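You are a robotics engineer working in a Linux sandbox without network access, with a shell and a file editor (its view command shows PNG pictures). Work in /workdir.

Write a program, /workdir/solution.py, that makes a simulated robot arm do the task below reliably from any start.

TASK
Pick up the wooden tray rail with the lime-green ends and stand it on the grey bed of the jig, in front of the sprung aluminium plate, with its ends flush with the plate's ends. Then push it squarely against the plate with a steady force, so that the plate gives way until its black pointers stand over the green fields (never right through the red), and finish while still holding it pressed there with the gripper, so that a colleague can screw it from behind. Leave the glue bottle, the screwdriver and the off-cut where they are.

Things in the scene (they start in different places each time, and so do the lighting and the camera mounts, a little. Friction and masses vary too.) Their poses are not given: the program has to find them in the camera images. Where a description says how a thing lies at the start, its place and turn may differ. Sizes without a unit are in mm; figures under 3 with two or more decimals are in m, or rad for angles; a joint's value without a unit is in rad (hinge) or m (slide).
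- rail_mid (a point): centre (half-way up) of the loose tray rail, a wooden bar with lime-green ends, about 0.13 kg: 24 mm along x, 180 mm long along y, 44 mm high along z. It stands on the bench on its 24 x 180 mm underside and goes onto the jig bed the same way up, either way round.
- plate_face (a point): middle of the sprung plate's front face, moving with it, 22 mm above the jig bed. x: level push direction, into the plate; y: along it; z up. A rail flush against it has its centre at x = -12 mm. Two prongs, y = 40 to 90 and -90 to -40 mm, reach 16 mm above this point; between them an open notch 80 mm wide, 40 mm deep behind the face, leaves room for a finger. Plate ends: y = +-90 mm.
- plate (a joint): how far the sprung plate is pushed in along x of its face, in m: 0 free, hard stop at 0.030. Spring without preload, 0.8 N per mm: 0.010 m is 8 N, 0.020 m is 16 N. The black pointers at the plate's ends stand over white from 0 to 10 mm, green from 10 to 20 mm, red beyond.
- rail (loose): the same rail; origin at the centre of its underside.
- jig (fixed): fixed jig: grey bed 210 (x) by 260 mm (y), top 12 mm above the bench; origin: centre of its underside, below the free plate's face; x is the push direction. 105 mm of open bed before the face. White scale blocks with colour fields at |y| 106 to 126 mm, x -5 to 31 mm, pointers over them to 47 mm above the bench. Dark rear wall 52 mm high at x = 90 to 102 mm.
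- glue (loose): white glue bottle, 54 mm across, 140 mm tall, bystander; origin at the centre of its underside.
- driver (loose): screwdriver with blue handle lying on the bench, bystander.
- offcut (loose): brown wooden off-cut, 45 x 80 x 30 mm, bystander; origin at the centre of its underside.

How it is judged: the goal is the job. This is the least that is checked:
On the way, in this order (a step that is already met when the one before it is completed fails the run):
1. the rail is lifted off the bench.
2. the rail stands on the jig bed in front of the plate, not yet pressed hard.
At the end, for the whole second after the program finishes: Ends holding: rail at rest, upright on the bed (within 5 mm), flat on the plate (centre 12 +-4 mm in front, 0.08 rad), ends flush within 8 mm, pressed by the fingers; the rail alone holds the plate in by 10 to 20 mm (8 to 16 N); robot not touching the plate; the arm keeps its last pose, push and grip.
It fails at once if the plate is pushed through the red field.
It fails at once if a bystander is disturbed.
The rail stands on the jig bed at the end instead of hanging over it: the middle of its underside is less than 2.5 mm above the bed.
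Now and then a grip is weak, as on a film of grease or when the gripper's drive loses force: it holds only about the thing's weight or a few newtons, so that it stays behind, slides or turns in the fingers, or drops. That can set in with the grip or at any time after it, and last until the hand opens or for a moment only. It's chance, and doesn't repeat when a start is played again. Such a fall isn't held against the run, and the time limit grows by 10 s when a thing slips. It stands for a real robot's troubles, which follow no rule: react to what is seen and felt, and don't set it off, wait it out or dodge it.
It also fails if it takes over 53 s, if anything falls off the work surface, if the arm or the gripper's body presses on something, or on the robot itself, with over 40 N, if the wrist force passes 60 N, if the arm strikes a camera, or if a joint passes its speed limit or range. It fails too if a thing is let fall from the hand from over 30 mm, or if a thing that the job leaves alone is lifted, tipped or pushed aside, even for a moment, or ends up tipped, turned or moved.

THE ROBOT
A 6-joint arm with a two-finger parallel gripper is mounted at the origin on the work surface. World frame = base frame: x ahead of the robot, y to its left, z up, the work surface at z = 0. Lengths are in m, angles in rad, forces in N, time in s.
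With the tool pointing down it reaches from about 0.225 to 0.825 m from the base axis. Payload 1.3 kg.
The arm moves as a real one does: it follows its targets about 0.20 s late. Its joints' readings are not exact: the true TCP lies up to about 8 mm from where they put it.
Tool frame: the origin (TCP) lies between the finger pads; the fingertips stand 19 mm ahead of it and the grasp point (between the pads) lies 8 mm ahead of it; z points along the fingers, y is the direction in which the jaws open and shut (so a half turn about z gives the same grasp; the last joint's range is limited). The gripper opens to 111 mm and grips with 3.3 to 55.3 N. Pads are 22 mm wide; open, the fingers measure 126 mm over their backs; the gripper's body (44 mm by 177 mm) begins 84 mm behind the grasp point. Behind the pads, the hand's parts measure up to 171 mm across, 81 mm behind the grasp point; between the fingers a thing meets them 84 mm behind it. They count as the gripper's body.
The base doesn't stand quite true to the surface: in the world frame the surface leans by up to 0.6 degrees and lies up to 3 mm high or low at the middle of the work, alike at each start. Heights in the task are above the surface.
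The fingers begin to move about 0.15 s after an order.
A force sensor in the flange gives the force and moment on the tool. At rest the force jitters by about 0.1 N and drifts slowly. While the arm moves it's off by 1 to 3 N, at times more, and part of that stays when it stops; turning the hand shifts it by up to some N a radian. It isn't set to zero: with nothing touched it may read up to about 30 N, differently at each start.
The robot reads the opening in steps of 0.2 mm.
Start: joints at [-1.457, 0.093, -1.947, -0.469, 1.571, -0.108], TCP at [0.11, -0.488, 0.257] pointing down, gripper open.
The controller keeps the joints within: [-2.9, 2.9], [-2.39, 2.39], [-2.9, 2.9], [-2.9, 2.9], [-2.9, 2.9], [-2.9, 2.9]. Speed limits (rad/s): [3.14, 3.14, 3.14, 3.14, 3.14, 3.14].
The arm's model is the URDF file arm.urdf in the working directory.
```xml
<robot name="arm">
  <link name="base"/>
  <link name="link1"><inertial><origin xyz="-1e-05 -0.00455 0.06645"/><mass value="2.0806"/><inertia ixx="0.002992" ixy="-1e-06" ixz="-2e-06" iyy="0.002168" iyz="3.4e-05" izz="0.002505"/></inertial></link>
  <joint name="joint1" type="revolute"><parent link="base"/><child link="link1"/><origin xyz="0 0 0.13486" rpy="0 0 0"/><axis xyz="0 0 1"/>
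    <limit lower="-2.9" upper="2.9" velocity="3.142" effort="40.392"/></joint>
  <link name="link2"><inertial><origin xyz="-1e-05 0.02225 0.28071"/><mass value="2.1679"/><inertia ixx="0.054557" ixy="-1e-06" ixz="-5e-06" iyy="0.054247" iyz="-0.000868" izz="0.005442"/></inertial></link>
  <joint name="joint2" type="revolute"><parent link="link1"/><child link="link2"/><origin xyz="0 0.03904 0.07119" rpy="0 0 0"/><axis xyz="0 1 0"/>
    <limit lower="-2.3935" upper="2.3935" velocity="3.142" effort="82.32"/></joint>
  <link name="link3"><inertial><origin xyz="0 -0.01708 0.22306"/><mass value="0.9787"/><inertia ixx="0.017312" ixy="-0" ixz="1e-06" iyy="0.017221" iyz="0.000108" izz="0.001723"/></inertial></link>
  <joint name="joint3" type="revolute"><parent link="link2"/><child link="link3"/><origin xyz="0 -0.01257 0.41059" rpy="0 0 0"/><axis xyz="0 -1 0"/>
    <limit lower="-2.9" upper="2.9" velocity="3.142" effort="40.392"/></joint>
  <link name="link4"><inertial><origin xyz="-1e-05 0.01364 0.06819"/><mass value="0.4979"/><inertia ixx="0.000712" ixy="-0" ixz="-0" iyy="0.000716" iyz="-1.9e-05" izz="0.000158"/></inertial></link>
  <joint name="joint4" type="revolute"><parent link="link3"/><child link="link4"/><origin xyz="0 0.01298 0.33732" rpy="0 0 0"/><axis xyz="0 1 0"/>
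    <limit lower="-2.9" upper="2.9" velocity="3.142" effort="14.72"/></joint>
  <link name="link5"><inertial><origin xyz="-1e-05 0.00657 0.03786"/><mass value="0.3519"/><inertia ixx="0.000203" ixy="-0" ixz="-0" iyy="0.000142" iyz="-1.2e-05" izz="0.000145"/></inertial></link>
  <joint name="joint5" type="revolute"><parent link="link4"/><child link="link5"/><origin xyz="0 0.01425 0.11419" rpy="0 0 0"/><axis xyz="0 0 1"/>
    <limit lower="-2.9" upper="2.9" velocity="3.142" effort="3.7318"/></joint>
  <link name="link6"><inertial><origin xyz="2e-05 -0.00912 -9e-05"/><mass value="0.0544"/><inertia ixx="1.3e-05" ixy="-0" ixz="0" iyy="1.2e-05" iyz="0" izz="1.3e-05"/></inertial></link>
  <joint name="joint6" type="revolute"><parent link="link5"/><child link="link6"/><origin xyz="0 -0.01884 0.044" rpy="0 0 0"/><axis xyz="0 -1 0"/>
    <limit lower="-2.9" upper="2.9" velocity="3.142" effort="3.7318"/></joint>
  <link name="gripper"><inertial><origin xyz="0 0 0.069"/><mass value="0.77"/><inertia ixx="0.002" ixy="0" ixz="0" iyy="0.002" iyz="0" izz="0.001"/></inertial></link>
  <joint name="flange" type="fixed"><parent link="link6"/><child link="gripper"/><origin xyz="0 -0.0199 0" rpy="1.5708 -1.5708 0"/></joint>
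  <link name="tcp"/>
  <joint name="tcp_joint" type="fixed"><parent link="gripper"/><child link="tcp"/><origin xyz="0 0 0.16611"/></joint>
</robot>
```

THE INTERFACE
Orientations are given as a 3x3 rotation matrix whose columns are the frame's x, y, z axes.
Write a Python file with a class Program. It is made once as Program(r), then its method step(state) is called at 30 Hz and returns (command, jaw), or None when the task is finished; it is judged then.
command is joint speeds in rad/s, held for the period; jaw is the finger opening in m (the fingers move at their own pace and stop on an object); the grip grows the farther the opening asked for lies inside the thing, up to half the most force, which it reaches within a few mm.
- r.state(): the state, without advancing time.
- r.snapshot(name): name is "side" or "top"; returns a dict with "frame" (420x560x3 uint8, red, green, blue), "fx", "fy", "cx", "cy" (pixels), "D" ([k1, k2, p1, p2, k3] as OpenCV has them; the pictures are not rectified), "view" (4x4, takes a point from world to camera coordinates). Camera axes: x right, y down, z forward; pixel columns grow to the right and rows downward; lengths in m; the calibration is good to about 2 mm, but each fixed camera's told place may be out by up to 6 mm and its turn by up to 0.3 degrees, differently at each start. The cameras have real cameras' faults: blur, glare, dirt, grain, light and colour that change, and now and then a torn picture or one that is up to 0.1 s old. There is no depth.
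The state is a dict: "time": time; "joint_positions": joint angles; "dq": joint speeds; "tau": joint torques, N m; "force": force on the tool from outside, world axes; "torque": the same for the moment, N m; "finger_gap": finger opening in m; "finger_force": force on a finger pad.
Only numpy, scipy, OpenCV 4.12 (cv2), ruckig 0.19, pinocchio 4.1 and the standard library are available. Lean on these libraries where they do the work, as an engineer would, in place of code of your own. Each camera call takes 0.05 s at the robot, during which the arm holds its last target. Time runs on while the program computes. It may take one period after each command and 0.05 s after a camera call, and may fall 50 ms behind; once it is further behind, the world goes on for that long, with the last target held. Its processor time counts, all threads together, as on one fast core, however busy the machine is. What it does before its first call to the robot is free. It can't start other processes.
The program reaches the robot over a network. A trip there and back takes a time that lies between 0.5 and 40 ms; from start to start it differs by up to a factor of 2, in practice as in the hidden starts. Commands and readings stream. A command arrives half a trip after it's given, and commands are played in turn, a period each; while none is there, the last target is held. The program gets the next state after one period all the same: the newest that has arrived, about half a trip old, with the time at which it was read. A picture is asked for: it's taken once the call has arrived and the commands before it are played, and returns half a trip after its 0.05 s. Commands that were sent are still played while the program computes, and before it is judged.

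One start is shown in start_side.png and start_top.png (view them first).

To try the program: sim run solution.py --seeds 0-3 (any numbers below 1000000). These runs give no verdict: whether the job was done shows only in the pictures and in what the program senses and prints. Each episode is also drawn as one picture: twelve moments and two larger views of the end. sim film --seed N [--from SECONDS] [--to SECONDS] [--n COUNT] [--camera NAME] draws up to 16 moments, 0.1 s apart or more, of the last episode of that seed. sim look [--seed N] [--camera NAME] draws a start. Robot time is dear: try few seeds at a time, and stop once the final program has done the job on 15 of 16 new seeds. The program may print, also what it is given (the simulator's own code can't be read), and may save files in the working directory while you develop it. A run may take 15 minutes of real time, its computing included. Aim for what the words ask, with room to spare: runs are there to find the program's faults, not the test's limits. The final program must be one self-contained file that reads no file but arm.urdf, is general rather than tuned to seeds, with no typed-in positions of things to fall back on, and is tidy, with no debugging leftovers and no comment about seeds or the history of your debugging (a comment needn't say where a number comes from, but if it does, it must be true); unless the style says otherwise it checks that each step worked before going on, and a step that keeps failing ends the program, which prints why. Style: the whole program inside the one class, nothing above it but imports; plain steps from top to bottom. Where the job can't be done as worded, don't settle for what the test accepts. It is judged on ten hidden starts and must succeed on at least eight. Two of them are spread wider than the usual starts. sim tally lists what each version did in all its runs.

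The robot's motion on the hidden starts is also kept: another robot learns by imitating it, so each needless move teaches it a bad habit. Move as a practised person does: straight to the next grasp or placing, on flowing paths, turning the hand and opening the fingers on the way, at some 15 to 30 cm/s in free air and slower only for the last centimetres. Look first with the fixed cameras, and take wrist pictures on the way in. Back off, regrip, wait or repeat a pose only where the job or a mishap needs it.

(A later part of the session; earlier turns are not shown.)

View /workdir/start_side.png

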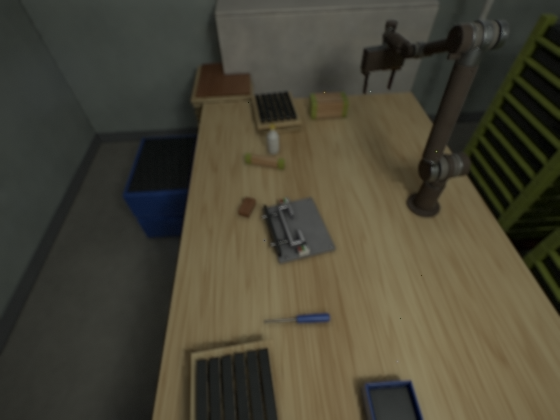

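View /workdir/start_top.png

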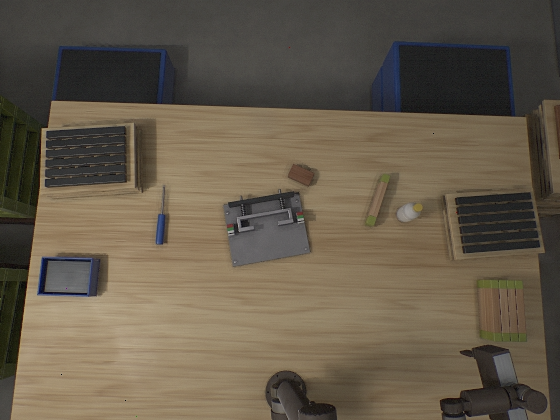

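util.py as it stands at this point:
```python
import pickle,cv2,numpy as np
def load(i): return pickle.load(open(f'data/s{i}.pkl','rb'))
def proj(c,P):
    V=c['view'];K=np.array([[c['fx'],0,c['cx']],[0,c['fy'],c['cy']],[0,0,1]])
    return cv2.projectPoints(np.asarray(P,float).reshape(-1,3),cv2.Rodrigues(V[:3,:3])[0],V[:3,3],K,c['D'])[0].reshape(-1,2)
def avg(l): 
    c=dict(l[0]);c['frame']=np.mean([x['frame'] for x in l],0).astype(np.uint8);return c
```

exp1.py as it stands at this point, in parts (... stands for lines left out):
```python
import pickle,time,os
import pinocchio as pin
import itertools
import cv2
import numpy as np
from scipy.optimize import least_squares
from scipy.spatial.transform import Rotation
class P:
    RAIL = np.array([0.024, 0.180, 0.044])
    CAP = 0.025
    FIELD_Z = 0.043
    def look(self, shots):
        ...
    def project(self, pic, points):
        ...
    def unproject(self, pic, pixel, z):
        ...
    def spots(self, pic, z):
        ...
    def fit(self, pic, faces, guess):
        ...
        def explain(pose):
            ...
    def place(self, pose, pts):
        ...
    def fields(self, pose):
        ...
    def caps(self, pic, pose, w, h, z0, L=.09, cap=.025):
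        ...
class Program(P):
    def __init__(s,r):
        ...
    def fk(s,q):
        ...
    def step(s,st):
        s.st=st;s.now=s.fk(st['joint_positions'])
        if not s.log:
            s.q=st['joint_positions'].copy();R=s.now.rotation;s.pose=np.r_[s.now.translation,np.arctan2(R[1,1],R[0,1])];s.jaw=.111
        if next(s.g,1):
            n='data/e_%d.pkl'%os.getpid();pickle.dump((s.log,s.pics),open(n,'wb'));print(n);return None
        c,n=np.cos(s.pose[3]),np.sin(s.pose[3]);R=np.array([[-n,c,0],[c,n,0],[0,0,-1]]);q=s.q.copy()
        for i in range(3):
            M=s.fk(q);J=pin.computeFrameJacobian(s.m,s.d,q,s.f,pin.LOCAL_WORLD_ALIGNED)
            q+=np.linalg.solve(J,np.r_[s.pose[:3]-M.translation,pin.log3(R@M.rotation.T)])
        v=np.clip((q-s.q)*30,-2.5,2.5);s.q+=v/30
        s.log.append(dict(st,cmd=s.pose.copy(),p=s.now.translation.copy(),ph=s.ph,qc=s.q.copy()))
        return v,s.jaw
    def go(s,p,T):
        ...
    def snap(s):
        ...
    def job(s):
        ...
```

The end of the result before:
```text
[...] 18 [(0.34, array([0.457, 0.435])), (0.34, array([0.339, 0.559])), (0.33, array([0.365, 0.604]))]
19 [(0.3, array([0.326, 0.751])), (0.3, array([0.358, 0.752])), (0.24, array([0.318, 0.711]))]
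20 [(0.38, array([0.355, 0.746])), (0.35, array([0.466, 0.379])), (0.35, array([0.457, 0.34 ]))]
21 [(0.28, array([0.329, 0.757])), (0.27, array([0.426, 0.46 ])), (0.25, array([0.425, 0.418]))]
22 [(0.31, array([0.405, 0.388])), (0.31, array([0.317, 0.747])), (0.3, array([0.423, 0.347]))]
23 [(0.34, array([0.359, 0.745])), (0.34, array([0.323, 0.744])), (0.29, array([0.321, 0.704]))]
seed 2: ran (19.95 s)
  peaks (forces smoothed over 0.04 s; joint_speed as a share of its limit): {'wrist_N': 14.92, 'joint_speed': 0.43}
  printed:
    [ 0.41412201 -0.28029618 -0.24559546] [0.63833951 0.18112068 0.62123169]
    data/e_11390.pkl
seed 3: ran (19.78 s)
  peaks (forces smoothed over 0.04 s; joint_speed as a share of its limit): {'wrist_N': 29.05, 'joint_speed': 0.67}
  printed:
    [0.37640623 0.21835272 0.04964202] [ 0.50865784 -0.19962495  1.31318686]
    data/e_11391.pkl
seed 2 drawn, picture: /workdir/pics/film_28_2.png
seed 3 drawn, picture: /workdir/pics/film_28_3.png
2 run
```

```bash
cd /workdir; python3 -c "import matplotlib" ; cat > plot.py <<'E'
import cv2,numpy as np
def panel(t,Y,name,W=850,H=170,lim=None):
    Y=np.array(Y).reshape(len(t),-1);im=np.full((H,W,3),255,np.uint8);lo,hi=lim or (Y.min(),Y.max()+1e-9)
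    for v in np.linspace(lo,hi,5):
        y=int(H-12-(v-lo)/(hi-lo)*(H-24));cv2.line(im,(45,y),(W,y),(220,)*3);cv2.putText(im,'%.3g'%v,(0,y+4),0,.38,(0,0,0))
    X=45+(t-t[0])/(t[-1]-t[0])*(W-50)
    for s in range(int(t[0])+1,int(t[-1])+1):
        x=int(np.interp(s,t,X));cv2.line(im,(x,0),(x,H),(220,)*3);cv2.putText(im,str(s),(x,H-2),0,.35,(0,0,0))
    for y,c in zip(Y.T,[(0,0,255),(0,150,0),(255,0,0),(0,0,0)]): cv2.polylines(im,[np.int32(np.c_[X,H-12-(y-lo)/(hi-lo)*(H-24)])],False,c,1,16)
    cv2.putText(im,name,(60,14),0,.5,(0,0,0));return im
E
python3 - <<'E'
from plot import *;from util import *
cols=[];ims=[]
for f in('e_11390','e_11391'):
    L,pics=pickle.load(open(f'data/{f}.pkl','rb'));g=lambda k:np.array([l[k] for l in L]);t=g('time')
    cols.append(np.vstack([panel(t,g('force')-g('force')[0],'F'),panel(t,g('torque')-g('torque')[0],'T'),panel(t,(g('cmd')[:,:3]-g('p'))*1e3,'cmd-p',lim=(-12,12)),panel(t,np.c_[g('p')[:,2],g('cmd')[:,2]]*1e3,'z',lim=(20,60)),panel(t,g('finger_gap')*1e3,'gap'),panel(t,g('finger_force'),'ff')]))
    print(g('p')[-1],g('cmd')[-1],g('finger_gap')[-1],(g('qc')-g('joint_positions'))[[145,180]].round(4))
    row=[]
    for k,c,p in((2,0,g('p')[180]),(3,0,g('p')[-1]),(4,0,g('p')[-1]),(4,1,g('p')[-1])):
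        u,v=proj(pics[k][c],p)[0];row.append(cv2.resize(cv2.getRectSubPix(pics[k][c]['frame'],(111,111),(int(u),int(v)))[...,::-1],None,fx=4,fy=4,interpolation=2))
    ims.append(np.hstack(row))
cv2.imwrite('pics/z.png',np.hstack(cols));cv2.imwrite('pics/z2.png',np.vstack(ims))
E
```

View /workdir/pics/z.png

View /workdir/pics/z2.png

View /workdir/pics/film_28_3.png

```text
[ 0.40817628 -0.28021361  0.05238508] [ 0.40830205 -0.27883738  0.04615742 -3.38718812] 0.023868 [[ 0.0001  0.0123 -0.0016  0.0098 -0.0025 -0.    ]
 [ 0.0028  0.0118 -0.0007  0.0104 -0.0007 -0.0013]]
[0.34084013 0.21891384 0.03875833] [ 0.34544442  0.21681445  0.03515894 -3.09195063] 0.011934 [[ 0.0001  0.0123 -0.0018  0.0096 -0.0024  0.    ]
 [-0.0003  0.0116 -0.001   0.0103 -0.0021  0.0002]]
Traceback (most recent call last):
  File "<string>", line 1, in <module>
    import matplotlib
ModuleNotFoundError: No module named 'matplotlib'
```

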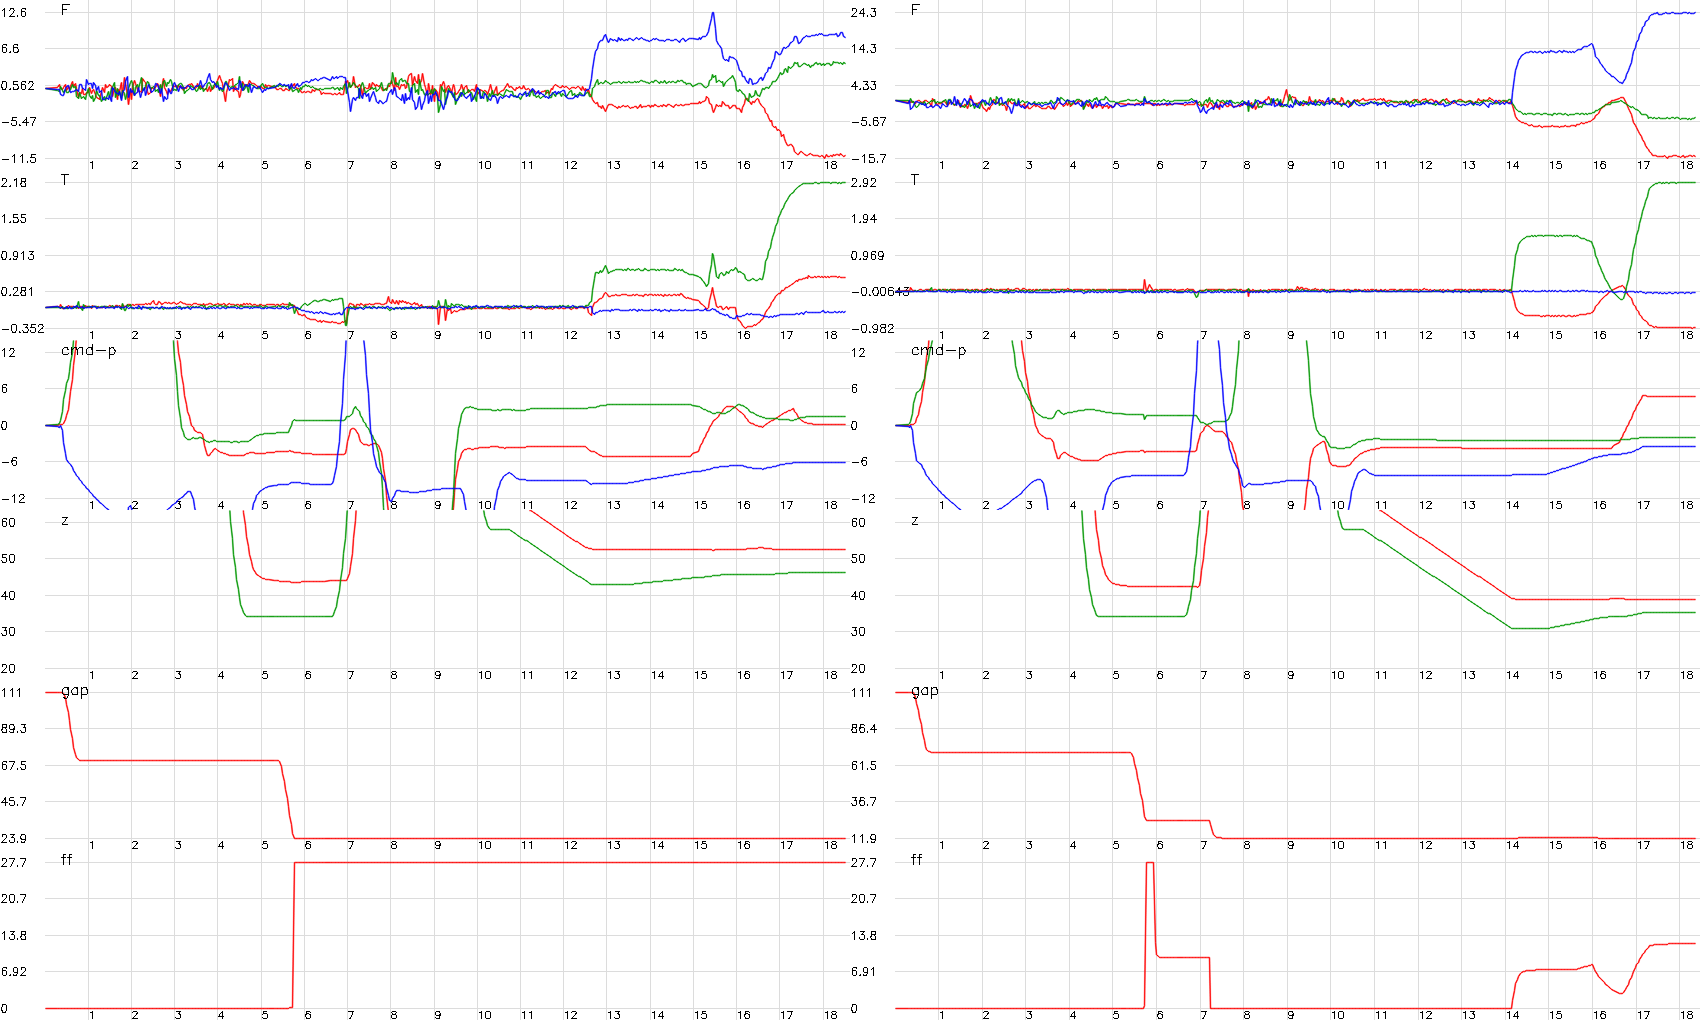

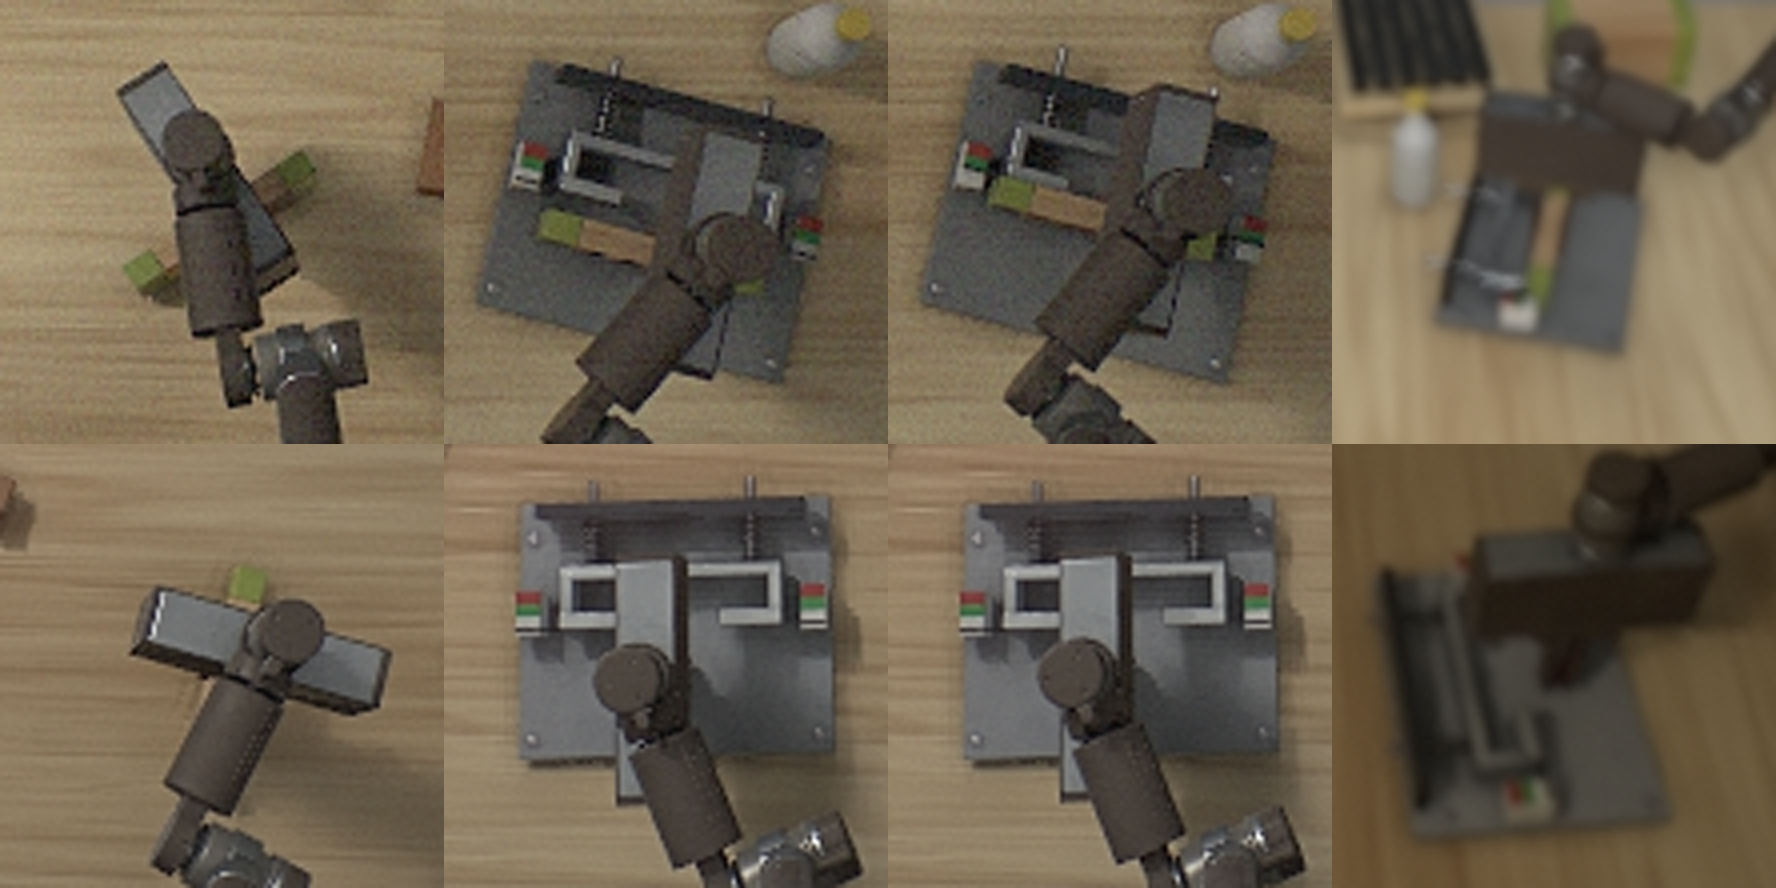

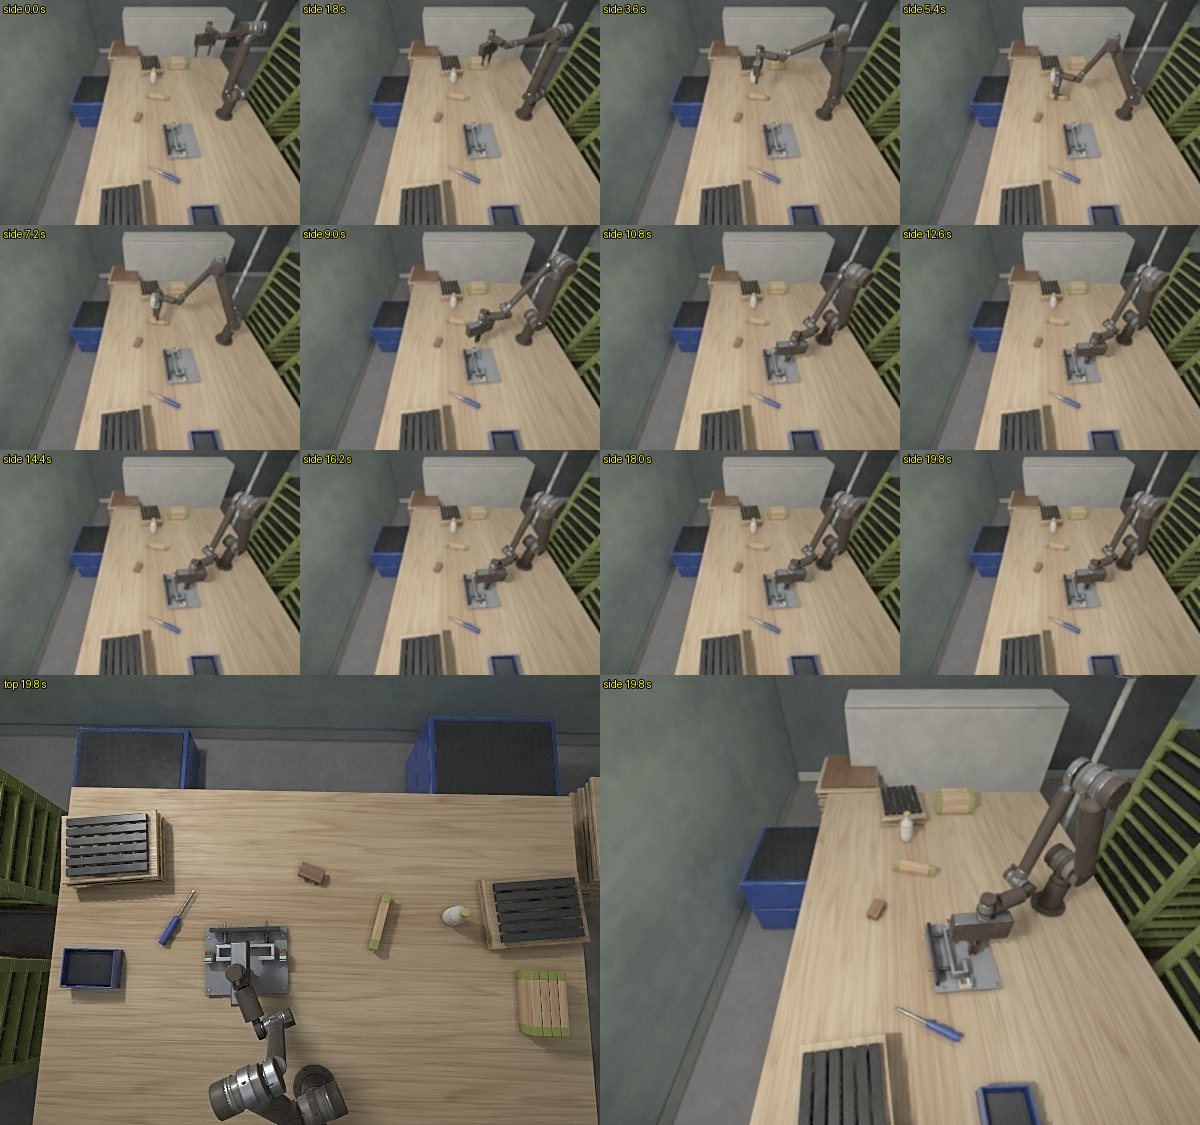

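```bash
cd /workdir; python3 - <<'E'
from plot import *;from util import *
np.set_printoptions(precision=4,suppress=True,linewidth=200)
cols=[]
for f in('e_11390','e_11391'):
    L,pics=pickle.load(open(f'data/{f}.pkl','rb'));g=lambda k:np.array([l[k] for l in L]);t=g('time');q=g('joint_positions');qc=g('qc')
    print(np.c_[t,q][:8]);print(np.diff(t)[np.diff(t)>.05])
    best=min((np.std((np.array([np.interp(t-d,t,c) for c in qc.T]).T-q)[10:140,0]),d) for d in np.arange(.05,.35,.005));print(best)
    e=np.array([np.interp(t-best[1],t,c) for c in qc.T]).T-q
    k=t>11.5
    cols.append(np.vstack([panel(t,e[:,:3]*1e3,'e123',lim=(-20,20)),panel(t,e[:,3:]*1e3,'e456',lim=(-20,20)),panel(t[k],(q-q[k][0])[k,1:4]*1e3,'q234'),panel(t[k],(e-e[k][0])[k,:4]*1e3,'e1234'),panel(t[k],(g('tau')-g('tau')[k][0])[k,:4],'tau'),panel(t[k],(g('force')-g('force')[k][0])[k],'F')]))
cv2.imwrite('pics/z.png',np.hstack(cols))
E
```

View /workdir/pics/z.png

```text
[[ 0.     -1.4566  0.1043 -1.9482 -0.4589  1.5683 -0.1076]
 [ 0.3    -1.4566  0.1042 -1.9479 -0.4591  1.5683 -0.1076]
 [ 0.3333 -1.4566  0.1042 -1.9478 -0.4592  1.5684 -0.1076]
 [ 0.3667 -1.4566  0.1045 -1.9486 -0.4617  1.5683 -0.1076]
 [ 0.4    -1.4566  0.1048 -1.9487 -0.468   1.5689 -0.1076]
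 [ 0.4333 -1.4568  0.1031 -1.9492 -0.476   1.57   -0.1076]
 [ 0.4667 -1.4569  0.1004 -1.9506 -0.4826  1.57   -0.1076]
 [ 0.5    -1.4568  0.0982 -1.9526 -0.4875  1.5699 -0.1076]]
[0.3    0.1333 0.1416 0.1333]
(np.float64(0.003648723973573555), np.float64(0.22499999999999992))
[[ 0.     -1.4566  0.1043 -1.9482 -0.4589  1.5683 -0.1076]
 [ 0.3    -1.4566  0.1042 -1.9479 -0.4591  1.5684 -0.1076]
 [ 0.3333 -1.4566  0.1042 -1.9478 -0.4592  1.5684 -0.1076]
 [ 0.3667 -1.4566  0.1045 -1.9486 -0.4617  1.5683 -0.1076]
 [ 0.4    -1.4566  0.1048 -1.9487 -0.468   1.5689 -0.1076]
 [ 0.4333 -1.4568  0.1031 -1.9492 -0.476   1.5699 -0.1076]
 [ 0.4667 -1.4569  0.1005 -1.9505 -0.4826  1.5699 -0.1076]
 [ 0.5    -1.4568  0.0983 -1.9525 -0.4875  1.5699 -0.1076]]
[0.3    0.1333 0.1416 0.1417]
(np.float64(0.00203191566763293), np.float64(0.21999999999999992))
```

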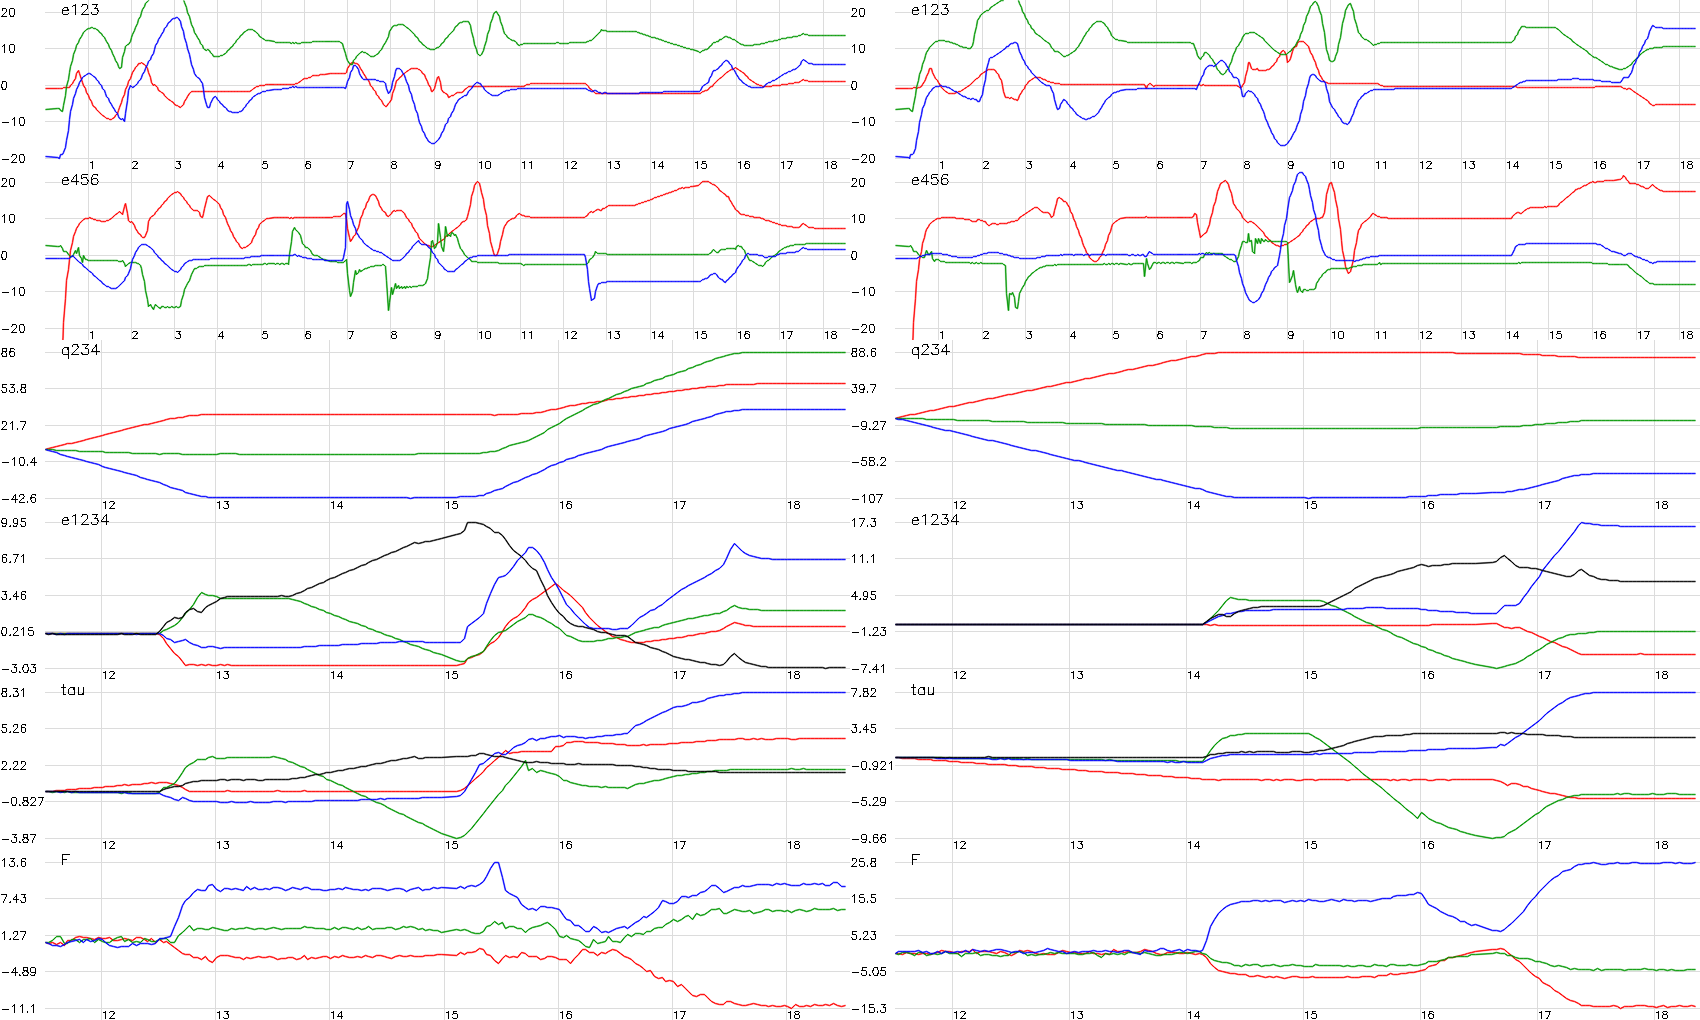

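```bash
cd /workdir; cat > solution.py <<'E'
import itertools
from collections import deque

import cv2
import numpy as np
import pinocchio as pin
from scipy.interpolate import make_interp_spline
from scipy.optimize import least_squares
from scipy.spatial.transform import Rotation


class Program:
    """Stand the tray rail on the jig bed and hold it pressed against the sprung plate.

    The steps are generators that yield once per control period. A hand pose is (x, y, z, yaw, tilt):
    the TCP, the heading of the jaw axis and the lean about it. A thing's pose is (x, y, yaw).
    """

    DT = 1 / 30
    LAG = 0.22                      # the arm follows its target this late
    START_TARGET = (-1.457, 0.093, -1.947, -0.469, 1.571, -0.108)
    TRIES = 4

    RAIL_W, RAIL_L, RAIL_H = 0.024, 0.180, 0.044
    CAP_L = 0.027                   # length of a lime end
    BED_Z = 0.012
    FIELD_Y, FIELD_Z = 0.116, 0.044  # colour fields of the two scales
    DEPTH = 0.015                   # plate travel to the middle of the green field
    BOTTLE = np.array([(0.025, 0.03), (0.055, 0.03), (0.085, 0.03), (0.11, 0.02), (0.13, 0.015)])  # balls: z, radius

    OPEN, LOOSE, SHUT = 0.066, 0.040, 0.012
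    FIRM = 20.0                     # least pad force of a sound grip
    GRASP_Z = 0.038                 # TCP above the rail's underside
    LIFT = 0.072
    STANDOFF = 0.022                # gap to the plate at which the rail is set down
    TURN_LENGTH = 0.16              # path length that a turn of one radian counts as
    SPEED, TOUCH_SPEED = 0.28, 0.012

    class Failed(Exception):
        """The job cannot go on."""

    class Mishap(Exception):
        """The rail has to be picked up anew."""

    def __init__(self, r):
        cv2.setNumThreads(1)
        self.r = r
        self.model = pin.buildModelFromUrdf("arm.urdf")
        self.data = self.model.createData()
        self.tcp = self.model.getFrameId("tcp")
        self.q = np.array(self.START_TARGET)
        self.target = self.hand_pose(self.q)
        self.jaw = 0.111
        self.forces = deque(maxlen=10)
        self.camera_shift = np.zeros(3)
        self.steps = self.job()

    def step(self, state):
        self.state = state
        self.hand = self.hand_pose(state["joint_positions"], self.target[3])
        self.forces.append(np.array(state["force"]))
        try:
            next(self.steps)
        except StopIteration:
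            return None
        except self.Failed as why:
            print(f"Stopped: {why}.")
            return None
        speeds = (self.joints_for(self.target) - self.q) / self.DT
        speeds /= max(1.0, np.abs(speeds).max() / 2.4)
        self.q = self.q + speeds * self.DT
        return speeds, self.jaw

    # ---------------------------------------------------------------- the job

    def job(self):
        rail = self.survey()
        for tries_left in reversed(range(self.TRIES)):
            try:
                reach, carry = self.plan(rail)
                yield from self.pick(reach)
                yield from self.carry(carry)
                yield from self.stand_on_bed()
                yield from self.press()
                return
            except self.Mishap as what:
                if not tries_left:
                    raise self.Failed(f"{what}, after {self.TRIES} tries")
                print(f"Trying again: {what}.")
                rail = yield from self.find_rail_again()

    def survey(self):
        """Find the jig, the bottle and the rail before moving."""
        for _ in range(self.TRIES):
            top = self.look("top", 3)
            self.jig, rail = self.find_jig(top), self.find_rail(top)
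            if self.jig is not None and rail is not None:
                break
        else:
            raise self.Failed("cannot see the " + ("jig" if self.jig is None else "rail"))
        self.bottles = self.find_bottles(top)

        # Both cameras are a little out of place: meet half-way between them.
        side = self.look("side", 1)
        other, quality, _ = self.fit(side, self.cap_faces(side, rail, 0.0), rail)
        if quality > 0.7 and np.linalg.norm(other[:2] - rail[:2]) < 0.025:
            self.camera_shift[:2] = (other[:2] - rail[:2]) / 2
        self.jig += self.camera_shift
        self.bottles += self.camera_shift[:2]
        return rail + self.camera_shift

    def plan(self, rail):
        """The plainest paths to the rail and on to the bed that keep clear of the bottle."""
        floor = self.floor_under(rail)
        spot = self.to_world(self.jig, (-self.RAIL_W / 2 - self.STANDOFF, 0, self.BED_Z + self.GRASP_Z))
        up = np.array([0, 0, 1.0, 0, 0])
        turns = [(a, b) for a in self.wrist_yaws(rail) for b in self.wrist_yaws(self.jig)]
        turns.sort(key=lambda t: abs(t[0] - self.target[3]) + 2 * abs(t[1] - t[0]))
        options = []
        for lift, tilt, hover, (yaw, bed_yaw) in itertools.product(
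                (self.LIFT, 0.17), (0, 0.3, -0.3, 0.55, -0.55), (0.09, 0.17), turns[:2]):
            grasp = np.r_[rail[:2], floor + self.GRASP_Z, yaw, tilt]
            place = np.r_[spot, bed_yaw, tilt]
            corners = [self.target, grasp]
            if np.abs((grasp - self.target) * (1, 1, 0, 0.1, 0.1)).max() > 0.015:
                rise = max(0, grasp[2] + hover - self.target[2])
                corners[1:1] = [self.target + rise * up, grasp + hover * up]
            reach = self.rounded(corners)
            if floor and self.in_front_of_plate(rail):
                lift = 0.03
            carry = self.rounded([grasp, grasp + (lift - floor) * up,
                                  place + (lift - self.BED_Z) * up, place + 0.007 * up])
            room = min(self.bottle_room(reach, False), self.bottle_room(carry, True))
            if room > 0.022:
                return reach, carry
            options.append((room - 0.0001 * len(options), reach, carry))
        room, reach, carry = max(options, key=lambda option: option[0])
        if room < 0:
            raise self.Failed("the glue bottle is in the way")
        return reach, carry

    def pick(self, reach):
        self.jaw = self.OPEN
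        free = self.force(10)
        for _ in self.follow(reach):
            if self.hand[2] < 0.09 and self.force()[2] - free[2] > 12:
                yield from self.move_to(self.hand + (0, 0, 0.03, 0, 0))
                raise self.Mishap("the fingers came down on something")
            yield
        yield from self.wait(0.07)
        yield from self.grip()

    def grip(self):
        self.jaw = self.SHUT
        for _ in self.wait(1.2):
            yield
            if self.state["finger_force"] > 3 and abs(self.state["finger_gap"] - self.RAIL_W) < 0.002:
                yield
                return
        raise self.Mishap("the fingers did not close on the rail")

    def regrip(self, pose):
        """Let the standing rail settle and take a fresh hold of it."""
        print("Renewing the grip.")
        self.jaw = self.LOOSE
        yield from self.wait(0.4)
        yield from self.move_to(pose)
        yield from self.grip()

    def carry(self, path):
        for _ in self.follow(path, self.TOUCH_SPEED):
            self.check_held()
            yield

    def stand_on_bed(self):
        """Lower the rail until the bed is felt."""
        expected = self.BED_Z + self.GRASP_Z
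        self.free = self.force(10)
        while self.force()[2] - self.free[2] < 4:
            if self.hand[2] < expected - 0.015:
                raise self.Failed("the bed is not felt under the rail")
            self.check_held()
            self.target[2] -= self.TOUCH_SPEED * self.DT
            yield
        self.target[2] = self.bed_level = self.hand[2]
        yield

    def press(self):
        """Line the rail up with the plate and push until the camera shows it at the right depth."""
        for _ in range(2 * self.TRIES):
            self.check_held()
            if self.state["finger_force"] < self.FIRM:
                yield from self.regrip(self.target)
            depth, aside = self.gauge()
            push, down = self.load()
            if abs(depth - self.DEPTH) < 0.0025 and abs(aside) < 0.004:
                if not 6 < push < 24:
                    raise self.Failed(f"the rail looks pressed home but the push is {push:.1f} N")
                print(f"Holding: plate in by {depth * 1e3:.1f} mm, ends off by {aside * 1e3:.1f} mm, "
                      f"push {push:.1f} N, {down:.1f} N on the bed.")
                return
            if depth > -0.004 and abs(aside) >= 0.004:
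                yield from self.slide(-0.008 - depth, 0)
            else:
                yield from self.slide(self.DEPTH - depth, -aside if depth <= -0.004 else 0)
        raise self.Failed("the rail will not settle flush and over the green field")

    def slide(self, ahead, aside):
        """Slide the rail over the bed, leaning on it lightly; the sideways part is done before the plate."""
        origin, begun = self.target.copy(), self.hand.copy()
        axes = (0, 0, self.jig[2])
        sign, sent, speed = np.sign(ahead), 0.0, 0.0
        while sent < abs(ahead) + 0.01:
            left = abs(ahead) - sign * self.to_local(axes, self.hand[:3] - begun[:3])[0] - speed * self.LAG
            push, down = self.load()
            if left < 0 or sign * push > 26:
                break
            self.check_held()
            speed = min(speed + 0.15 * self.DT, np.interp(left, (0.002, 0.014, 0.024), (0.008, 0.018, 0.04)))
            sent += speed * self.DT
            share = min(1, sent / max(ahead - self.DEPTH - 0.004, 0.002))
            shift = self.to_world(axes, (sign * sent, aside * share * share * (3 - 2 * share), 0))
            self.target[:2] = origin[:2] + shift[:2]
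            self.target[2] = np.clip(self.target[2] + 0.0004 * (down - 3) * self.DT,
                                     self.bed_level - 0.003, self.bed_level + 0.002)
            yield
        yield from self.wait(0.35)

    def find_rail_again(self):
        raise self.Failed("todo")
        yield

    # ---------------------------------------------------------------- feeling

    def force(self, periods=2):
        return np.mean(list(self.forces)[-periods:], axis=0)

    def load(self):
        """The forces with which the hand pushes towards the plate and down on the bed."""
        felt = self.to_local((0, 0, self.jig[2]), self.force(3) - self.free)
        return -felt[0], felt[2]

    def check_held(self):
        if self.state["finger_gap"] < self.RAIL_W - 0.004:
            raise self.Mishap("the rail slipped out of the fingers")

    # ---------------------------------------------------------------- seeing

    def look(self, name, count):
        """The median of some pictures, with a 'green' map that is zero on both wood and grey."""
        shots = [self.r.snapshot(name) for _ in range(count)]
        shot, rgb = shots[0], shots[0]["frame"]
        if count == 3:
            a, b, c = (s["frame"] for s in shots)
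            rgb = np.maximum(np.minimum(a, b), np.minimum(np.maximum(a, b), c))
        rgb = rgb.astype(np.float32)
        red, green, blue = np.median(rgb[140:360:4, 140:420:4].reshape(-1, 3), axis=0)
        share = np.clip((green - blue) / max(red - blue, 1), 0.45, 0.75)
        view = np.array(shot["view"], float)
        view[:3, 3] -= view[:3, :3] @ self.camera_shift
        return dict(rgb=rgb, green=rgb @ np.float32([-share, 1, share - 1]), blur=0.7 if name == "top" else 1.4,
                    K=np.array([[shot["fx"], 0, shot["cx"]], [0, shot["fy"], shot["cy"]], [0, 0, 1]]),
                    D=np.array(shot["D"], float), view=view, eye=np.linalg.inv(view)[:3, 3])

    def find_jig(self, pic):
        """The jig, by the green and red fields of its two scales."""
        for x, y, yaw in self.spot_pairs(pic, 2 * self.FIELD_Y):
            for heading in (yaw, yaw + np.pi):
                guess = np.r_[self.to_world((x, y, heading), (-self.DEPTH, 0, 0))[:2], heading]
                pose, quality, shades = self.fit(pic, self.field_faces(), guess)
                if quality > 0.75 and np.all(shades * (1, -1, 1, -1) > 6):
                    return pose
        return None

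    def find_rail(self, pic):
        """The rail, by its two lime ends."""
        for guess in self.spot_pairs(pic, self.RAIL_L - self.CAP_L):
            pose, quality, shades = self.fit(pic, self.cap_faces(pic, guess, 0.0), guess)
            if quality > 0.75 and shades[:2].min() > 0.5 * shades[:2].max():
                return pose
        return None

    def find_bottles(self, pic):
        """The places of all that looks like the bottle's yellow cap."""
        red, green, blue = cv2.split(cv2.GaussianBlur(pic["rgb"], (0, 0), 1.5))
        yellow = np.maximum(np.minimum(red, green) - blue - 2 * np.abs(red - 1.1 * green), 0) / (green + 20)
        return self.spots(pic, yellow, 0.12, 0.135)

    def gauge(self):
        """How far the held rail is past the free plate's face, and how far to its side."""
        for _ in range(self.TRIES):
            rail = self.find_rail_under_hand(self.look("top", 3), self.BED_Z)
            if rail is not None:
                x, y, _ = self.to_local(self.jig, rail)
                return x + self.RAIL_W / 2, y
        raise self.Mishap("the rail is not seen on the bed")

    def find_rail_under_hand(self, pic, floor):
        """The rail that stands square to the jaws, from as much of its ends as the arm leaves in view."""
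        visible = self.unhidden(pic)
        guess = self.hand[[0, 1, 3]]
        faces = self.cap_faces(pic, guess, floor)
        green = cv2.blur((pic["green"] - cv2.blur(pic["green"], (31, 31))) * visible, (7, 7))
        shifts = np.mgrid[-0.024:0.025:0.003, -0.024:0.025:0.003, 0:1].reshape(3, -1).T
        ends = self.project(pic, self.to_world(guess, faces[:2].mean(axis=1)) + shifts[:, None])
        scores = cv2.remap(green, np.float32(ends), None, cv2.INTER_LINEAR)
        best = scores.sum(axis=1).argmax()
        if scores[best].max() < 5:
            return None
        pose, quality, _ = self.fit(pic, faces, guess + shifts[best], visible)
        return pose if quality > 0.6 else None

    def unhidden(self, pic):
        """Mask of the pixels that show neither the arm nor the jig's colour fields."""
        mask = np.ones(pic["green"].shape, np.uint8)
        tool = self.forward(self.state["joint_positions"])
        joints = [place.translation for place in self.data.oMi][2:] + [tool.act(np.array([0, 0, -0.15]))]
        cube = np.array(list(itertools.product((-1, 1), repeat=3)))
        ball = 0.04 * np.vstack([cube / 3 ** 0.5, np.eye(3), -np.eye(3)])
        solids = [np.vstack([a + ball, b + ball]) for a, b in zip(joints, joints[1:])]
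        solids.append((cube * (0.032, 0.1, 0.035) - (0, 0, 0.11)) @ tool.rotation.T + tool.translation)
        solids += list(self.to_world(self.jig, self.field_faces()))
        for solid in solids:
            cv2.fillConvexPoly(mask, cv2.convexHull(np.int32(self.project(pic, solid).round())), 0)
        return cv2.erode(mask, np.ones((3, 3)))

    def spots(self, pic, image, least, z):
        """Places at height z, within reach, of the small bright spots of an image; brightest first."""
        image = image - cv2.blur(image, (31, 31))
        peaks = np.argwhere((image == cv2.dilate(image, np.ones((11, 11)))) & (image > least))
        places = []
        for v, u in sorted(peaks[peaks.min(axis=1) >= 22], key=lambda peak: -image[tuple(peak)]):
            patch = np.uint8(image[v - 22:v + 23, u - 22:u + 23] > image[v, u] / 2)
            _, labels, boxes, centres = cv2.connectedComponentsWithStats(patch)
            own = labels[22, 22]
            if boxes[own, 2:4].max() <= 22 and boxes[own, 4] >= 12:
                place = self.unproject(pic, centres[own] + (u - 22, v - 22), z)[:2]
                if 0.2 < np.linalg.norm(place) < 0.9:
                    places.append(place)
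        return np.reshape(places, (-1, 2))

    def spot_pairs(self, pic, spacing):
        """Poses midway between two green spots that lie the given distance apart."""
        places = self.spots(pic, cv2.GaussianBlur(pic["green"], (0, 0), 1.3), 7, 0.04)
        for a, b in itertools.combinations(places[:12], 2):
            if abs(np.linalg.norm(b - a) - spacing) < 0.015:
                yaw = np.arctan2(b[1] - a[1], b[0] - a[0]) % np.pi - np.pi / 2
                yield np.r_[(a + b) / 2, yaw]

    def field_faces(self):
        outline = ((0, -0.01), (0, 0.01), (0.01, 0.01), (0.01, -0.01))
        return np.array([[(x + dx, y + dy, self.FIELD_Z) for dx, dy in outline]
                         for y in (-self.FIELD_Y, self.FIELD_Y) for x in (0.01, 0.02)])

    def cap_faces(self, pic, pose, floor, lying=False):
        """The faces of the lime ends that look towards the camera, the two tops first."""
        width, height = (self.RAIL_H, self.RAIL_W) if lying else (self.RAIL_W, self.RAIL_H)
        eye = self.to_local(pose, pic["eye"])
        x, top, half = np.copysign(width / 2, eye[0]), floor + height, self.RAIL_L / 2
        spans = ((-half, self.CAP_L - half), (half - self.CAP_L, half))
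        faces = [[(x, a, top), (x, b, top), (-x, b, top), (-x, a, top)] for a, b in spans]
        faces += [[(x, a, top), (x, b, top), (x, b, floor), (x, a, floor)] for a, b in spans]
        if abs(eye[1]) > half:
            y = np.copysign(half, eye[1])
            faces.append([(x, y, top), (-x, y, top), (-x, y, floor), (x, y, floor)])
        return np.array(faces)

    def fit(self, pic, faces, guess, visible=None):
        """Move evenly shaded faces until they match the green map; a partly hidden thing keeps its yaw.

        Returns the pose, the share of the map's variance it explains, and the faces' shades.
        """
        near = np.zeros(pic["green"].shape, np.uint8)
        for quad in self.project(pic, self.to_world(guess, faces)):
            cv2.fillConvexPoly(near, np.int32(quad.round()), 1)
        v, u = np.nonzero(cv2.dilate(near, np.ones((7, 7))) * (1 if visible is None else visible))
        if len(u) < 40:
            return guess, 0.0, np.zeros(len(faces))
        seen = pic["green"][v, u].astype(float)
        freedom = np.diag((0.003, 0.003, 0.03))[:3 if visible is None else 2]

        def explain(change):
            quads = self.project(pic, self.to_world(guess + change @ freedom, faces))
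            edges = np.roll(quads, -1, axis=1) - quads
            normals = edges[..., ::-1] * (1, -1) / (np.linalg.norm(edges, axis=2, keepdims=True) + 1e-9)
            normals *= np.sign(np.sum(normals * (quads.mean(axis=1, keepdims=True) - quads), axis=2, keepdims=True))
            inside = np.tanh((normals @ np.array([u, v]) - np.sum(normals * quads, axis=2)[..., None]) / pic["blur"])
            cover = np.maximum((inside[:, :2] + inside[:, 2:]) / 2, 0).prod(axis=1)
            basis = np.vstack([cover, np.ones(len(seen))])
            shades = np.linalg.solve(basis @ basis.T + 0.1 * np.eye(len(basis)), basis @ seen)
            return shades @ basis - seen, shades[:-1]

        change = least_squares(lambda c: explain(c)[0], np.zeros(len(freedom)), max_nfev=12, ftol=1e-3).x
        misfit, shades = explain(change)
        return guess + change @ freedom, 1 - misfit.var() / (seen.var() + 1e-9), shades

    @staticmethod
    def project(pic, points):
        local = points.reshape(-1, 3) @ pic["view"][:3, :3].T + pic["view"][:3, 3]
        pixels = cv2.projectPoints(local, np.zeros(3), np.zeros(3), pic["K"], pic["D"])[0]
        return pixels.reshape(points.shape[:-1] + (2,))

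    @staticmethod
    def unproject(pic, pixel, z):
        ray = cv2.undistortPoints(np.float64(pixel).reshape(1, 1, 2), pic["K"], pic["D"])
        ray = np.append(ray, 1) @ pic["view"][:3, :3]
        return pic["eye"] + ray * (z - pic["eye"][2]) / ray[2]

    # ---------------------------------------------------------------- geometry

    @staticmethod
    def to_world(pose, points):
        return np.asarray(points) @ pin.rpy.rpyToMatrix(0, 0, pose[2]).T + (pose[0], pose[1], 0)

    @staticmethod
    def to_local(pose, points):
        return (np.asarray(points) - (pose[0], pose[1], 0)) @ pin.rpy.rpyToMatrix(0, 0, pose[2])

    def floor_under(self, rail):
        x, y, _ = self.to_local(self.jig, rail)
        return self.BED_Z if abs(x) < 0.105 and abs(y) < 0.13 else 0.0

    def in_front_of_plate(self, rail):
        ends = self.to_world(rail, [(0, -self.RAIL_L / 2, 0), (0, self.RAIL_L / 2, 0)])
        return self.to_local(self.jig, ends)[:, 0].max() < 0

    @staticmethod
    def wrist_yaws(thing):
        """Headings of the jaw axis along a thing's x that keep the last joint well inside its range."""
        middle = np.arctan2(thing[1], thing[0]) - np.pi / 2
        return [yaw for yaw in thing[2] + np.pi * np.arange(-3, 4) if abs(yaw - middle) < 2.55]

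    def bottle_room(self, path, loaded):
        """Least distance along a path between the bottle and the hand, with or without the rail."""
        boxes = [((0, 0, -0.11), (0.022, 0.089, 0.037), 1), ((0, 0, -0.03), (0.012, 0.045, 0.05), 1),
                 ((0, 0, -0.19), (0.035, 0.035, 0.05), 1)]
        if loaded:
            boxes.append(((0, 0, self.GRASP_Z - self.RAIL_H / 2), (0.09, 0.012, 0.022), 0))
        room = np.inf
        for centre, half, leans in boxes:
            turn = self.hand_rotation(path[:, 3:] * (1, leans))
            for (x, y), (z, radius) in itertools.product(self.bottles, self.BOTTLE):
                local = np.einsum("ni,nij->nj", (x, y, z) - path[:, :3], turn) - centre
                room = min(room, np.linalg.norm(np.maximum(np.abs(local) - half, 0), axis=1).min() - radius)
        return room

    @staticmethod
    def rounded(corners):
        """Hand poses along straight legs with rounded corners, swinging wide of the robot's base."""
        points = [corners[0]]
        for end in corners[1:]:
            leg = np.linspace(points[-1], end, 21)
            radii = np.linalg.norm(leg[:, :2], axis=1)
            if radii.min() < min(0.27, radii[0] - 0.02, radii[-1] - 0.02):
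                points.append(leg[radii.argmin()] * np.r_[[0.32 / radii.min()] * 2, 1, 1, 1])
            if np.abs(end - points[-1]).max() > 1e-6:
                points.append(end)
        t = np.linspace(0, 1, 16)[:, None]
        path = [points[0]]
        for before, corner, after in zip(points, points[1:], points[2:]):
            a, b = (corner + (end - corner) * min(0.5, 0.07 / (np.linalg.norm((end - corner)[:3]) + 1e-9))
                    for end in (before, after))
            path.extend(np.linspace(path[-1], a, 24))
            path.extend((1 - t) ** 2 * a + 2 * t * (1 - t) * corner + t ** 2 * b)
        return np.vstack([path, np.linspace(path[-1], points[-1], 8)])

    # ---------------------------------------------------------------- moving

    def follow(self, path, end_speed=0.0):
        """Run the target along a path, speeding up smoothly and easing off towards its end."""
        weights = (1, 1, 1, self.TURN_LENGTH, self.TURN_LENGTH)
        marks = np.r_[0, np.cumsum(np.linalg.norm(np.diff(path, axis=0) * weights, axis=1) + 1e-9)]
        pose_at = make_interp_spline(marks, path, k=1)
        done = speed = 0.0
        while done < marks[-1]:
            left = marks[-1] - done
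            speed = min(self.SPEED, speed + 0.8 * self.DT, (1.2 * left) ** 0.5 + 0.01, 6 * left + max(end_speed, 0.015))
            done = min(marks[-1], done + speed * self.DT)
            self.target = pose_at(done)
            yield

    def move_to(self, *poses):
        yield from self.follow(self.rounded([self.target, *poses]))

    def wait(self, seconds):
        yield from range(round(seconds / self.DT))

    @staticmethod
    def hand_rotation(yaw_and_tilt):
        return Rotation.from_euler("ZX", yaw_and_tilt).as_matrix() @ np.array([[0, 1, 0], [1, 0, 0], [0, 0, -1]])

    def forward(self, q):
        pin.framesForwardKinematics(self.model, self.data, np.asarray(q))
        return self.data.oMf[self.tcp].copy()

    def hand_pose(self, q, near_yaw=-np.pi / 2):
        tool = self.forward(q)
        turn = tool.rotation
        yaw = near_yaw + (np.arctan2(turn[1, 1], turn[0, 1]) - near_yaw + np.pi) % (2 * np.pi) - np.pi
        return np.r_[tool.translation, yaw, np.arctan2(turn[2, 0], -turn[2, 2])]

    def joints_for(self, pose):
        q, turn = self.q.copy(), self.hand_rotation(pose[3:])
        for _ in range(3):
            tool = self.forward(q)
            error = np.r_[pose[:3] - tool.translation, pin.log3(turn @ tool.rotation.T)]
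            jacobian = pin.computeFrameJacobian(self.model, self.data, q, self.tcp, pin.LOCAL_WORLD_ALIGNED)
            q += jacobian.T @ np.linalg.solve(jacobian @ jacobian.T + 1e-4 * np.eye(6), error)
        return np.clip(q, self.model.lowerPositionLimit + 0.05, self.model.upperPositionLimit - 0.05)
E
cat > wrap.txt <<'E'

import pickle,os,time
Base=Program
class Program(Base):
    def __init__(s,r):
        s.log=[];s.pics=[];s.ev=[];super().__init__(r)
    def look(s,n,c):
        p=super().look(n,c);s.pics.append(dict(p,rgb=p['rgb'].astype(np.uint8),green=p['green'].astype(np.float16),name=n,st=s.state,hand=s.hand));return p
    def plan(s,rail):
        a,b=super().plan(rail);print('t%.1f plan rail'%s.state['time'],rail.round(3),'jig',s.jig.round(3),'bottle',s.bottles.round(2).tolist(),'tilt',b[0,4],'room %.3f'%min(s.bottle_room(a,0),s.bottle_room(b,1)));return a,b
    def fit(s,*a):
        o=super().fit(*a);s.ql=o[1];return o
    def gauge(s):
        d,a=super().gauge();h=s.to_local(s.jig,s.hand[:3])*1e3
        print('t%.1f gauge %.1f %.1f q%.2f | cam-kin %.1f %.1f z %.1f | load %.1f %.1f'%(s.state['time'],d*1e3,a*1e3,s.ql,d*1e3-12-h[0],a*1e3-h[1],h[2],*s.load()));return d,a
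    def step(s,st):
        o=super().step(st);s.log.append(dict(st,cmd=s.target.copy(),p=s.hand.copy(),jaw=s.jaw))
        if o is None:
            w=[l['time'] for a,l in zip(s.log,s.log[3:]) if 1<l['finger_force']<20 and 1<a['finger_force']<20]
            if w: print('weak %.1f-%.1f'%(w[0],w[-1]))
            n='data/e_%d.pkl'%os.getpid();pickle.dump((s.log,s.pics,s.jig,getattr(s,'free',0)),open(n,'wb'));print(n)
        return o
E
cat > run.sh <<'E'
#!/bin/bash
cat solution.py wrap.txt $2 > dev.py
sim run dev.py --seeds $1 > out.txt 2>&1
awk '/^seed [0-9]+:/{s=$2;sub(":","",s)} /data\/e_/{system("mv "$1" data/r"s".pkl")}' out.txt
grep -v -e 'data/e_' -e printed: out.txt | sed 's/(forces smoothed.*limit)//'
E
chmod +x run.sh
cat > t3.py <<'E'
from util import *; from solution import Program; import time
np.set_printoptions(precision=3,suppress=True,linewidth=200)
class R:
    def __init__(s,d): s.d=d;s.i=0
    def snapshot(s,n): s.i+=1;return s.d[n][s.i%4]
for s in range(24):
    p=Program(R(load(s)));t=time.process_time();r=p.survey();t1=time.process_time();a,b=p.plan(r)
    print(s,r,p.jig,p.bottles.round(2).tolist(),p.camera_shift[:2],a[0,3:],b[0,3:],b[-1,3:],'%.3f %.3f %.3f'%(p.bottle_room(b,1),t1-t,time.process_time()-t1))
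E
python3 t3.py
```

```text
Traceback (most recent call last):
  File "/workdir/t3.py", line 7, in <module>
    p=Program(R(load(s)));t=time.process_time();r=p.survey();t1=time.process_time();a,b=p.plan(r)
                                                                                        ~~~~~~^^^
  File "/workdir/solution.py", line 139, in plan
    raise self.Failed("the glue bottle is in the way")
solution.Program.Failed: the glue bottle is in the way
```

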